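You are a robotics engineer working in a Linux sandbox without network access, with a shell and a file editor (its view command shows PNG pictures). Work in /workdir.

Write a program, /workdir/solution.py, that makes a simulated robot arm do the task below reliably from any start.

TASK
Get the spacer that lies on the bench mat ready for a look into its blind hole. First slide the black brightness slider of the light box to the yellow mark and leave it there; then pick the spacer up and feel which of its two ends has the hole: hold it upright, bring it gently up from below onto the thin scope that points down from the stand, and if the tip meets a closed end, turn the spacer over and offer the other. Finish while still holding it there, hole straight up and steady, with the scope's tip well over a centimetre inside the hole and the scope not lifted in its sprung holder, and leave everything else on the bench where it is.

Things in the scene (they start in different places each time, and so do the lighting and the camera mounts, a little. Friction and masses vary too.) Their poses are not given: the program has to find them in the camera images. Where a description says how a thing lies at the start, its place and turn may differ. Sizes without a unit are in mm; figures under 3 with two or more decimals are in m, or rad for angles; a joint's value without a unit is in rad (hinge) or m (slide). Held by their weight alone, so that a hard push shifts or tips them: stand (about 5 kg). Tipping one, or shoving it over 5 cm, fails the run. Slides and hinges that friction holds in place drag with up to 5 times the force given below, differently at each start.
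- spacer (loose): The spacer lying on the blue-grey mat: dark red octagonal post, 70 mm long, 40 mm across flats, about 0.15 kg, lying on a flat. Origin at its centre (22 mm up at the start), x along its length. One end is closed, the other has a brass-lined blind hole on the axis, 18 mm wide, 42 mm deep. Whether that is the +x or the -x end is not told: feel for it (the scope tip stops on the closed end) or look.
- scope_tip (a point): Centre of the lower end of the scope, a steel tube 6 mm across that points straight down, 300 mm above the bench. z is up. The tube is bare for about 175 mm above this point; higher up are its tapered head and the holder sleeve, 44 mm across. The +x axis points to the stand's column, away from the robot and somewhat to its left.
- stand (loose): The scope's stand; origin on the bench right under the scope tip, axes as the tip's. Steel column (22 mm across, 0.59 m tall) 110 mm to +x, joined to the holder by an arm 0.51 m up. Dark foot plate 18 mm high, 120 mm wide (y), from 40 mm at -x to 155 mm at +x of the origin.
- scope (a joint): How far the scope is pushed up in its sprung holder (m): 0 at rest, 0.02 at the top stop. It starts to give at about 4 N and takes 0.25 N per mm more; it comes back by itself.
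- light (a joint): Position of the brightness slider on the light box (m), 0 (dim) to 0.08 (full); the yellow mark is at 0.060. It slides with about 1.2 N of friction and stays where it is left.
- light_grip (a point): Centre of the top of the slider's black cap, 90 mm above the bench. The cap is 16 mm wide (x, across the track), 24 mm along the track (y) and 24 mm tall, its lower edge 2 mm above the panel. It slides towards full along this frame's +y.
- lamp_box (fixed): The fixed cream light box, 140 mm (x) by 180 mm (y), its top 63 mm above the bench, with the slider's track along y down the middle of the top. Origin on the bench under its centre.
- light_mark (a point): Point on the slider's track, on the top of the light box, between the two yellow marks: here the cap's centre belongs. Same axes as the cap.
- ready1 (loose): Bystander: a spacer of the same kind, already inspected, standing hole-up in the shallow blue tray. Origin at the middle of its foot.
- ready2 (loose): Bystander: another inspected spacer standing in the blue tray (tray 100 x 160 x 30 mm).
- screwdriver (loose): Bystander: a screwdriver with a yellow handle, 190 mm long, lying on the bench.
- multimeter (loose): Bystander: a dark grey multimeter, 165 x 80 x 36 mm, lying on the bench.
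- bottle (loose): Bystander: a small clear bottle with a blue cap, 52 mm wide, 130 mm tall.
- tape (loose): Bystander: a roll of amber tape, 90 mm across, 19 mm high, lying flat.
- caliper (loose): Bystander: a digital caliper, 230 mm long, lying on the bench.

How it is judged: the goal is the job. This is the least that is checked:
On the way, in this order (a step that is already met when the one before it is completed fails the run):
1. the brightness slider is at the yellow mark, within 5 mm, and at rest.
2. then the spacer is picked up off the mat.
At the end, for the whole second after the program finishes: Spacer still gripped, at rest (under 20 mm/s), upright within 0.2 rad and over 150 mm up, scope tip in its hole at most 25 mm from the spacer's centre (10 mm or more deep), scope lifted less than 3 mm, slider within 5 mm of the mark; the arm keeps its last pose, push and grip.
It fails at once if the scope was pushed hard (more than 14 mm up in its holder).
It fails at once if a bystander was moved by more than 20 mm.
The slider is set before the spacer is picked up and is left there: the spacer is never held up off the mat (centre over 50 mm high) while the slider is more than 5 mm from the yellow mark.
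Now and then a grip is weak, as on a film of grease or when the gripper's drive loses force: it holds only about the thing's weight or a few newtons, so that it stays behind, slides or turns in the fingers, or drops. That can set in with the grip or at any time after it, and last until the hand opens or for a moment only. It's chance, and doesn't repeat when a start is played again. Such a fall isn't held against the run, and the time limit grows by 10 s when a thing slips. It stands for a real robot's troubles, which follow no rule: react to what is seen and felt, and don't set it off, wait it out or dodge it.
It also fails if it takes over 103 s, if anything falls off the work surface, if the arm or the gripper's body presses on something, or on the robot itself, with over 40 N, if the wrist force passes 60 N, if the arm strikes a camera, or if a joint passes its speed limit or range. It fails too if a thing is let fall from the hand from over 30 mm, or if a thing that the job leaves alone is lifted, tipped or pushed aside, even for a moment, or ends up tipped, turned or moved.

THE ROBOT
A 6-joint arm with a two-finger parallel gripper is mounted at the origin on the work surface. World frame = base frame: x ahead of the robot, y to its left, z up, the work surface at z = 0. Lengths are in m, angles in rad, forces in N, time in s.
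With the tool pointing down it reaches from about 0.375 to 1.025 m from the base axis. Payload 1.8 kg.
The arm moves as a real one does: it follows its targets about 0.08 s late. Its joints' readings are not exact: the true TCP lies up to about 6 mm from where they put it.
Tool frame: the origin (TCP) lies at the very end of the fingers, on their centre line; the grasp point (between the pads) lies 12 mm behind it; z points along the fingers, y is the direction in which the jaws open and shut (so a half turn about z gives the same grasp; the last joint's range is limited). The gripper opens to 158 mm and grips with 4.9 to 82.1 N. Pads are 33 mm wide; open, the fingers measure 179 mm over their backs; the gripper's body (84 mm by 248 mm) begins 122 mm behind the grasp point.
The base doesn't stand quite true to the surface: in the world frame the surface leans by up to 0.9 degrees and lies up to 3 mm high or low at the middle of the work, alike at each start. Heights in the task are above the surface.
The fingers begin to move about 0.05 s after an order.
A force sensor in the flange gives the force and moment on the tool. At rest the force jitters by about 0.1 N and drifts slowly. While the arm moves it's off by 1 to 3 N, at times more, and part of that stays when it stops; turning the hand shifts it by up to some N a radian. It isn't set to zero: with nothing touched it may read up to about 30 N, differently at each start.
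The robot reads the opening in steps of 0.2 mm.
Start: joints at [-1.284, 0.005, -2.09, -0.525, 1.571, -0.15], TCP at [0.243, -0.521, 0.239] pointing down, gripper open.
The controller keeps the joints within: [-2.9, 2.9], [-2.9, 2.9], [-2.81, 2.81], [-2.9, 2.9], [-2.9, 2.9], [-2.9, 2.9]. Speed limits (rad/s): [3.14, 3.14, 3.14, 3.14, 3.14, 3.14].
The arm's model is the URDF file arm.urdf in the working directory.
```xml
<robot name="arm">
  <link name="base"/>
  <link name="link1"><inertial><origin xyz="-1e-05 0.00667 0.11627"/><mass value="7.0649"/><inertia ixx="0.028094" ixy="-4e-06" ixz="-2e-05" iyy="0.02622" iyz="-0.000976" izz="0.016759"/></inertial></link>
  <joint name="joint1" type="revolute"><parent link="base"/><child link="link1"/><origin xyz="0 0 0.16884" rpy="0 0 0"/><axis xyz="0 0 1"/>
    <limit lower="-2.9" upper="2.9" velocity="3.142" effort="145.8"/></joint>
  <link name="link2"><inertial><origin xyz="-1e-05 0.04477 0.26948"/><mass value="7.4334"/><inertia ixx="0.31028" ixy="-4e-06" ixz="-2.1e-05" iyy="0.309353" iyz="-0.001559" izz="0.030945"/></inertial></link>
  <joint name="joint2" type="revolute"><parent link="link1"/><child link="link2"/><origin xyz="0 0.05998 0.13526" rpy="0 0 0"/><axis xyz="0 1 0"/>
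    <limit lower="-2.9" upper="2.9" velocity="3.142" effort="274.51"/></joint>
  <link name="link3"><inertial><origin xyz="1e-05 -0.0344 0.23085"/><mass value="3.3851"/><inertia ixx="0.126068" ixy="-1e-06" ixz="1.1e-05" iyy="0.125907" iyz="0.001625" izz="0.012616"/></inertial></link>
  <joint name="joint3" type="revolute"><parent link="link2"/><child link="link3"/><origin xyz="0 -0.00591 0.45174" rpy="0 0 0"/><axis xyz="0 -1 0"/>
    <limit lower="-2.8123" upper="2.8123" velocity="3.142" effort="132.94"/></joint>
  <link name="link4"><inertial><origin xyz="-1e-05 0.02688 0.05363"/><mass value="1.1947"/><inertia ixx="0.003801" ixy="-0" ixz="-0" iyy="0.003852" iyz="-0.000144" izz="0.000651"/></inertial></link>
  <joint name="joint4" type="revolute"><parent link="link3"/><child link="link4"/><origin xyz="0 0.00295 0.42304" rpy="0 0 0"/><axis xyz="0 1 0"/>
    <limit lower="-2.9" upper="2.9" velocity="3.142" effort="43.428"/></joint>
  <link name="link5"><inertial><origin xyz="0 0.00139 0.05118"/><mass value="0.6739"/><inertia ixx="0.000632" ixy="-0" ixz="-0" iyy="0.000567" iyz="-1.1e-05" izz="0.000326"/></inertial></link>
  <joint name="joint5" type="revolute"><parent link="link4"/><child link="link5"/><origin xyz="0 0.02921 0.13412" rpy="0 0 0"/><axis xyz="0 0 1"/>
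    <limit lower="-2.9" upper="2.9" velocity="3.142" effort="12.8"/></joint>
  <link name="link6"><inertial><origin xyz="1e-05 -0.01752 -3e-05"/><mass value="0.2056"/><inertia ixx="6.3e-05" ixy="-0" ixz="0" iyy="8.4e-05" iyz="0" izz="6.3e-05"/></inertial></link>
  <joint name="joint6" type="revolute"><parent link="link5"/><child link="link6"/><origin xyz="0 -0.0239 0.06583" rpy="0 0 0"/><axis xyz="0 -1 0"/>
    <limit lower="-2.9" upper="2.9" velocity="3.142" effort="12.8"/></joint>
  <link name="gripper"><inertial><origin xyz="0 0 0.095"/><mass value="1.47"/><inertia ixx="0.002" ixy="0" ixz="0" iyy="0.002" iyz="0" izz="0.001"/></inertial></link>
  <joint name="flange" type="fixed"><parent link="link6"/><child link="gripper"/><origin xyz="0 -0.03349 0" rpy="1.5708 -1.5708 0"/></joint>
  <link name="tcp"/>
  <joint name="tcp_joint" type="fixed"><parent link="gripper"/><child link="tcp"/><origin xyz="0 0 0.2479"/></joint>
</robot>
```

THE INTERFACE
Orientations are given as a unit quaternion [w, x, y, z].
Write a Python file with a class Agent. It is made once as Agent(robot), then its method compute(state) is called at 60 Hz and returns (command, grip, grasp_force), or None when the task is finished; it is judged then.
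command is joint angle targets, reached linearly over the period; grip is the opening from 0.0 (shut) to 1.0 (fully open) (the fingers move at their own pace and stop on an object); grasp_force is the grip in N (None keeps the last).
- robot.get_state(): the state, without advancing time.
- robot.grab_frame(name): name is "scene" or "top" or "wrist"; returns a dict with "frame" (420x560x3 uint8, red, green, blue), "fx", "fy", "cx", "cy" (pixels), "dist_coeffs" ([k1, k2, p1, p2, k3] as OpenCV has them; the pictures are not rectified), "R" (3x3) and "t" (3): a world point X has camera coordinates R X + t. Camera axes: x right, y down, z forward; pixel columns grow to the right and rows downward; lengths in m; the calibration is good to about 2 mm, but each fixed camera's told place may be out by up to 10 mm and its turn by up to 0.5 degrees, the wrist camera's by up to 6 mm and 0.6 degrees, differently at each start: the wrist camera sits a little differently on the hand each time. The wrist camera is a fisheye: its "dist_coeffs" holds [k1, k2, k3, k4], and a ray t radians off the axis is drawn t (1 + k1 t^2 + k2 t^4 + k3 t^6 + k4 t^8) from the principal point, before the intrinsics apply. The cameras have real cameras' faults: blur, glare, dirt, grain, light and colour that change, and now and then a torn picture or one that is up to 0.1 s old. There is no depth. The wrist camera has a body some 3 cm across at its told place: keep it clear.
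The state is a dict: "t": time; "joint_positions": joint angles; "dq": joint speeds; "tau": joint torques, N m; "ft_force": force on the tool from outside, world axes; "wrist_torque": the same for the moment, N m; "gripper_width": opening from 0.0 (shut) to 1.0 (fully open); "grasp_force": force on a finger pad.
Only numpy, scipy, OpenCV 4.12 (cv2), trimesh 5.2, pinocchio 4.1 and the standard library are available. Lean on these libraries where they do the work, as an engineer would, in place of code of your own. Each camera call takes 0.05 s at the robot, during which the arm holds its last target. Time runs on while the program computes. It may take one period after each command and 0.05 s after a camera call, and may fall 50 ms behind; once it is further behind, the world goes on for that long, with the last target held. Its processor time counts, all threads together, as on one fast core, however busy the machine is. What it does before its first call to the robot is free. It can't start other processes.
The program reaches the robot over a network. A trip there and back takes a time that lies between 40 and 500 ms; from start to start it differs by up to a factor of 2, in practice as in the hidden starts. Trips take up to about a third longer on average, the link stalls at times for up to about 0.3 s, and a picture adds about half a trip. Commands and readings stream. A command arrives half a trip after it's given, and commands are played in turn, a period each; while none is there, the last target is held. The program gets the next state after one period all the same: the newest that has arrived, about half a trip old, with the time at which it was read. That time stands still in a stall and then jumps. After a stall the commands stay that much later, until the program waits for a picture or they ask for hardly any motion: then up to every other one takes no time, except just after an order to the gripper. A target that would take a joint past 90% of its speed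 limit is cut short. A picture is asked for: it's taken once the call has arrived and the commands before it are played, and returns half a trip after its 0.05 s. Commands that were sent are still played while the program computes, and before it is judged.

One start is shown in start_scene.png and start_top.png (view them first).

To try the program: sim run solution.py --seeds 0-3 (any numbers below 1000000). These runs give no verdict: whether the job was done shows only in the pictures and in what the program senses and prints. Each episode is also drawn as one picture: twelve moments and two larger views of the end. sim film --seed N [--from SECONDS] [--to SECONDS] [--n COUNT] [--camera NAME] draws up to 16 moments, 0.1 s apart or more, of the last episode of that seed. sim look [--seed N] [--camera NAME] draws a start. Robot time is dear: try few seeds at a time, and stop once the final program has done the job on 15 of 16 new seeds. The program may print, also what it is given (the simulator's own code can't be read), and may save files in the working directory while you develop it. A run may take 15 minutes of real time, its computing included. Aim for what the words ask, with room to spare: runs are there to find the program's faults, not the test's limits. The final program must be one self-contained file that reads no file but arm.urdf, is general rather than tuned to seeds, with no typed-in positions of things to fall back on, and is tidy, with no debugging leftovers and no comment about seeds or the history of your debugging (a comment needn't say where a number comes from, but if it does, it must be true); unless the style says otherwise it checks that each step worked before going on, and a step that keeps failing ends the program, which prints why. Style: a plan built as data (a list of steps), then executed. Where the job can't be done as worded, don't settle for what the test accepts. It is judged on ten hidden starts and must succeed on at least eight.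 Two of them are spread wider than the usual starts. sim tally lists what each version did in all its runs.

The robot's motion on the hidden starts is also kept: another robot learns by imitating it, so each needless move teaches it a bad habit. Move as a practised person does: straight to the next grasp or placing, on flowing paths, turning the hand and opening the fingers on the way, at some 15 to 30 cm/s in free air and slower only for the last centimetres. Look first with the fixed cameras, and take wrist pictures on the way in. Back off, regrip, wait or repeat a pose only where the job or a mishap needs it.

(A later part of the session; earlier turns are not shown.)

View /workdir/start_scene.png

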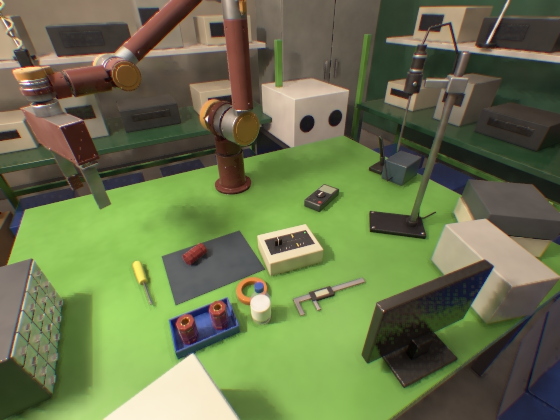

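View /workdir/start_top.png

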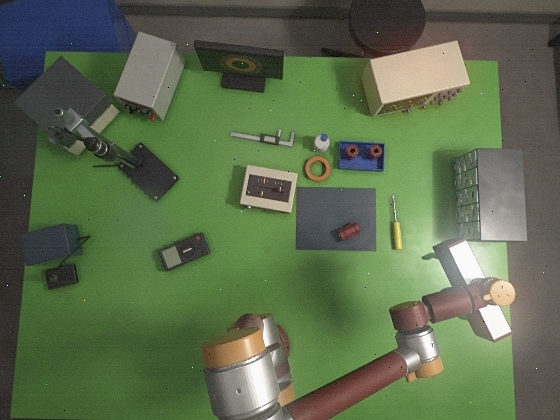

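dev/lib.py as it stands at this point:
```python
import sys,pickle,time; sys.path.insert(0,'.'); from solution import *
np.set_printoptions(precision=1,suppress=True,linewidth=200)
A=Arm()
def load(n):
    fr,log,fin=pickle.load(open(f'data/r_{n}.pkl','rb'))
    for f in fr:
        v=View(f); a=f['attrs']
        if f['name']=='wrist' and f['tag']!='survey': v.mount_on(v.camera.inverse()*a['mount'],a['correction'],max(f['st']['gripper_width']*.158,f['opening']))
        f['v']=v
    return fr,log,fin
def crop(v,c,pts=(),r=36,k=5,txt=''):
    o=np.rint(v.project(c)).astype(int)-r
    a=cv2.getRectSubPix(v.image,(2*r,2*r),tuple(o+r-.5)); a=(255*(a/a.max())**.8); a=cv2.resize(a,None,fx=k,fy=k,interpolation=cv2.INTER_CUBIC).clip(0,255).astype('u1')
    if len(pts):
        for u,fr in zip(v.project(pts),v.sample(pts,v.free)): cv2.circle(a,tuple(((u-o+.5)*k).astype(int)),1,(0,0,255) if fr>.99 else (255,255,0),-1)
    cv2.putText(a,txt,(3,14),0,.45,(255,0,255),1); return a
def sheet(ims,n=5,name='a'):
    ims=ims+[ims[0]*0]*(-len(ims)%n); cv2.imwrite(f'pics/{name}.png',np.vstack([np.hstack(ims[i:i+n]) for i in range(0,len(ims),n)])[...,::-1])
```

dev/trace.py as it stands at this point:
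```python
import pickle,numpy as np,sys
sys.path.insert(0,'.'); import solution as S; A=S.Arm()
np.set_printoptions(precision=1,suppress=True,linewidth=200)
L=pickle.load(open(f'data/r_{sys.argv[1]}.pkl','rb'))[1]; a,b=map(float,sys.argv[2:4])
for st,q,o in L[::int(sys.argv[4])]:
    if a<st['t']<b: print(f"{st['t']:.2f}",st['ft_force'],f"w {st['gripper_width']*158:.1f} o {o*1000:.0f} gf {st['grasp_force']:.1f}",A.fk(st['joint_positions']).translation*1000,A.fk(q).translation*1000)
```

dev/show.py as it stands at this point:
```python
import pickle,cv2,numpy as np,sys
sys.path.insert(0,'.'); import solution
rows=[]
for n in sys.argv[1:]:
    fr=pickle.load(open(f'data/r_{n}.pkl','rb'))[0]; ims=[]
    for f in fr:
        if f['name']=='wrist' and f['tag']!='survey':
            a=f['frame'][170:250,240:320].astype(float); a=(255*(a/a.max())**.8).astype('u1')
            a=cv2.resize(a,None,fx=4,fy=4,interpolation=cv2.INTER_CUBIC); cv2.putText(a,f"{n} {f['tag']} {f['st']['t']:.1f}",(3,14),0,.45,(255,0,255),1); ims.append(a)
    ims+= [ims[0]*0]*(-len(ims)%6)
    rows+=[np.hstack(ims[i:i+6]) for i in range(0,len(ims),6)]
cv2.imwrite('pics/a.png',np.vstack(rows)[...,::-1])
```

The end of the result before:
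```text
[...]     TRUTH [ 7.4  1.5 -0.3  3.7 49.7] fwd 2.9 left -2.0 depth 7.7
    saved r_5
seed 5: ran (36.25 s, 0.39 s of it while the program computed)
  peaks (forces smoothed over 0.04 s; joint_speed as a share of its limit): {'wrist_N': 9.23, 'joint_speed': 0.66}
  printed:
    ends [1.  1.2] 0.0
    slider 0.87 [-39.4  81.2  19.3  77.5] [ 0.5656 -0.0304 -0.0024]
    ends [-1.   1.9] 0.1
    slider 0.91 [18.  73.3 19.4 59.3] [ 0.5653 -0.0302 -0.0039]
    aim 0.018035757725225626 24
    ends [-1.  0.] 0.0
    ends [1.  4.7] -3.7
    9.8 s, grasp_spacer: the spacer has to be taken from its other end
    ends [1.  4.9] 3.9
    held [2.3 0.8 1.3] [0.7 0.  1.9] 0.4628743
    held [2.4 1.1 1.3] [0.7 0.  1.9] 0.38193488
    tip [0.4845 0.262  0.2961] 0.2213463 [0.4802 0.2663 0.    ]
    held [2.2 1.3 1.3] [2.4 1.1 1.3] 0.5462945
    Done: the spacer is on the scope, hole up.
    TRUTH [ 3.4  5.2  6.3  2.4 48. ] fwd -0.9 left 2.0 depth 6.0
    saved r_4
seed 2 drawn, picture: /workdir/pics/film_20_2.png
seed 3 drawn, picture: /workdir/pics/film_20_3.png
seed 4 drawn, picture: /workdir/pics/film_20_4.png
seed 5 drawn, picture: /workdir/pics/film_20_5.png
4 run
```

```bash
cd /workdir; cat > dev/t6.py <<'E'
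from lib import *
ims=[]
for n in sys.argv[1:]:
    fr,log,fin=load(n); row=[]
    for f in fr:
        v=f['v']
        if f['tag'] in('aim_at_tip','confirm'):
            T,d=locate_hole(v,v.hand*f['attrs']['held'])
            row.append(crop(v,apply(T,[.035,0,0]),np.r_[apply(T,hole_outline()[::2,0]),fin['tip']+np.arange(0,.04,.008)[:,None]*UP],r=24,k=7,txt=f"{n} {d:.2f}"))
    ims+=row[:3]
sheet(ims,6)
E
python3 dev/t6.py 3 2 5 4; python3 dev/trace.py 3 4.5 8.5 6;  python3 dev/show.py 3 4; mv pics/a.png pics/b.png; python3 dev/t6.py 3 2 5 4
```

View /workdir/pics/a.png

```text
4.52 [ 0.  -0.9 -6.5] w 100.1 o 88 gf 0.0 [452.2  36.6 140.3] [452.4  36.9 139.8]
4.62 [ 0.3 -0.7 -6.6] w 100.1 o 72 gf 0.0 [452.3  36.6 140.1] [451.3  35.9 137.6]
4.72 [ 0.4 -0.9 -6.4] w 98.7 o 57 gf 0.0 [452.4  36.6 140. ] [448.1  32.7 131.1]
4.73 [ 0.5 -0.7 -6.1] w 97.0 o 44 gf 0.0 [452.4  36.6 140. ] [443.3  28.  120.8]
4.92 [ 0.2 -1.  -6.7] w 76.4 o 44 gf 0.0 [454.2  36.5 140.2] [439.3  24.1 110.4]
5.02 [-0.5 -0.4 -7.9] w 68.7 o 44 gf 0.0 [453.3  36.5 138.2] [437.6  22.4 101.5]
5.08 [ 0.5 -0.  -6.7] w 65.7 o 44 gf 0.0 [452.4  36.7 136.8] [437.5  22.5  94.1]
5.22 [-0.1 -0.6 -7.9] w 47.9 o 44 gf 0.0 [445.9  31.1 124.1] [438.6  24.4  89.2]
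5.32 [ 0.  -0.8 -8.3] w 44.7 o 44 gf 0.0 [441.   27.2 113.6] [440.8  28.4  87.3]
5.42 [-0.7 -0.3 -6.9] w 44.1 o 44 gf 0.0 [438.7  24.7 103.5] [443.7  33.4  87.1]
5.51 [-1.5 -1.1 -7. ] w 44.1 o 44 gf 0.0 [438.4  24.4  97. ] [446.6  38.6  87.1]
5.62 [-0.4 -1.  -7. ] w 44.1 o 44 gf 0.0 [439.   24.3  90.4] [449.5  43.8  87.1]
5.71 [ 1.4 -1.9 -6.2] w 44.1 o 44 gf 0.0 [439.8  25.7  87.3] [452.4  49.   87.1]
5.82 [-1.  -0.9 -8.5] w 44.1 o 44 gf 0.0 [439.3  31.2  84.6] [455.3  54.2  87.1]
5.92 [-6.1 -4.6 -7.2] w 44.1 o 44 gf 2.2 [442.1  35.   84.8] [458.3  59.4  87.1]
6.02 [-5.5 -3.2 -9.6] w 44.1 o 44 gf 2.1 [445.4  40.6  84.9] [461.2  64.6  87.1]
6.08 [-5.3 -3.  -8.4] w 44.1 o 44 gf 2.1 [447.7  43.8  85.3] [464.1  69.8  87.1]
6.22 [-4.7 -3.4 -9.2] w 44.1 o 44 gf 2.1 [452.5  51.2  85.7] [467.   75.   87.1]
6.30 [-4.  -3.6 -9.5] w 44.1 o 44 gf 2.1 [455.3  55.6  85.9] [469.2  78.8  87.1]
6.42 [-5.4 -2.9 -8.3] w 44.1 o 44 gf 2.1 [458.9  61.8  86. ] [470.4  81.   87.1]
6.52 [-6.  -3.2 -7.3] w 44.1 o 44 gf 2.1 [461.8  67.   86. ] [470.9  81.9  87.1]
6.62 [-6.  -2.8 -7. ] w 44.1 o 44 gf 2.1 [465.1  72.8  86.1] [471.   82.   87.1]
7.14 [-5.2 -2.4 -6.6] w 44.1 o 44 gf 2.0 [469.7  80.8  86.1] [470.9  81.9  87.1]
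7.28 [-5.3 -2.6 -6.3] w 44.1 o 44 gf 2.0 [469.7  80.8  86.1] [470.2  80.7  87. ]
7.36 [-5.5 -2.4 -6.7] w 44.1 o 44 gf 2.0 [469.8  80.8  86.1] [468.4  77.4  87. ]
7.48 [-5.4 -2.3 -6.9] w 44.1 o 44 gf 2.0 [469.7  80.8  86.1] [465.7  72.6  86.9]
7.58 [-5.2 -2.2 -6.8] w 44.1 o 44 gf 2.0 [469.7  80.8  86.1] [462.9  67.5  86.7]
7.67 [ 0.1 -0.7 -7.6] w 44.1 o 44 gf 0.0 [470.3  80.4  86.5] [460.4  63.1  86.6]
7.74 [ 0.9 -0.9 -6.5] w 44.1 o 44 gf 0.0 [470.2  77.3  87.3] [458.4  59.5  86.6]
7.87 [-1.2 -0.9 -7.2] w 44.1 o 44 gf 0.0 [464.1  70.4  86.1] [457.6  57.9  86.5]
7.97 [-0.4 -1.1 -6.4] w 44.1 o 44 gf 0.0 [460.4  64.6  86. ] [457.5  57.8  86.5]
8.47 [-0.5  4.3 -6.1] w 44.1 o 59 gf 2.0 [457.3  59.5  86.4] [457.5  57.8  86.7]
```

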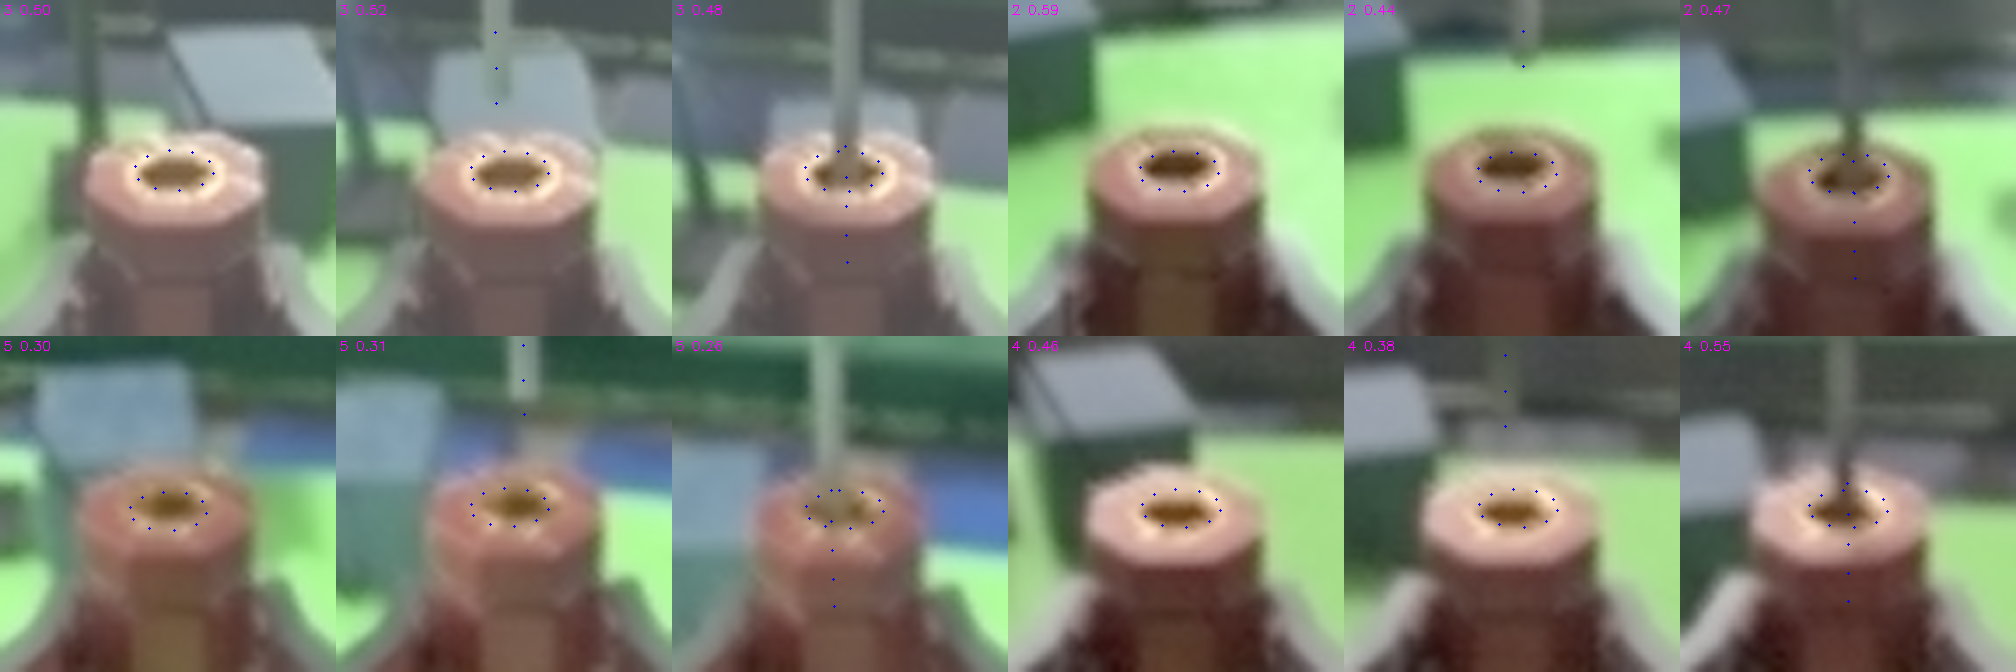

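```bash
cd /workdir; cat > dev/t7.py <<'E'
from lib import *
for n in range(2,6):
    fr,log,fin=load(n)
    for f in fr:
        if f['tag']=='slide_to_mark': print(n,fin['box'].rotation.T@(A.fk(f['q']).translation-f['v'].hand.translation)*1000,f['st']['grasp_force'])
        if f['tag'] in('aim_at_tip','grasp_spacer'): print('   ',f['tag'],(A.fk(f['q']).translation-f['v'].hand.translation)*1000)
E
python3 dev/t7.py
cat > dev/t8.py <<'E'
from lib import *
ims=[]
for n in sys.argv[1:]:
    fr,log,fin=load(n); S=fin['spacer']
    for f in fr:
        v=f['v']
        if f['name']=='top' or f['tag'] in('aim_at_tip','confirm') or (f['name']=='wrist' and f['tag']=='survey'): continue
        if view_free:=v.sample(apply(S,SPACER_CORNERS),v.free).mean()<.6: continue
        T,sh=locate_lying(v,S); e,px=end_in_view(v,T)
        if px>1.2: ims.append(crop(v,T.translation,apply(T,np.r_[circle(.012,e*.035,8),spacer_outline(v,T)[::2,0]]),r=20,k=6,txt=f"{n} {'HOLE' if e>0 else 'closed'} px{px:.1f} e{hole_evidence(v,T):.1f} s{sh:.1f}"))
sheet(ims,7)
E
python3 dev/t8.py 0 1 2 3 4 5
```

View /workdir/pics/a.png

```text
2 [0.4 0.1 0.5] 0.8561483211815357
    grasp_spacer [-3.4 -1.5 -2.4]
    aim_at_tip [1.4 2.4 2.4]
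    aim_at_tip [ 0.1 -0.4  0.9]
3 [0.6 1.8 1.1] 2.0712554454803467
3 [ 1.2 -2.   0.2] 0.0
    grasp_spacer [ 1.8  2.7 -0.9]
    aim_at_tip [1.1 0.7 0. ]
    aim_at_tip [-0.4 -0.4  0.6]
4 [1.5 3.7 1.6] 2.617657855153084
    grasp_spacer [ 0.6  1.9 -1. ]
    grasp_spacer [-1.5 -3.6  0.6]
    aim_at_tip [1.1 3.  1.3]
    aim_at_tip [-0.4 -0.3  0.6]
5 [-1.1  3.9 -0.7] 2.796499729156494
    grasp_spacer [-1.5 -0.4 -1.3]
    aim_at_tip [2.1 0.7 1.3]
    aim_at_tip [ 0.4 -0.1  1.3]
```

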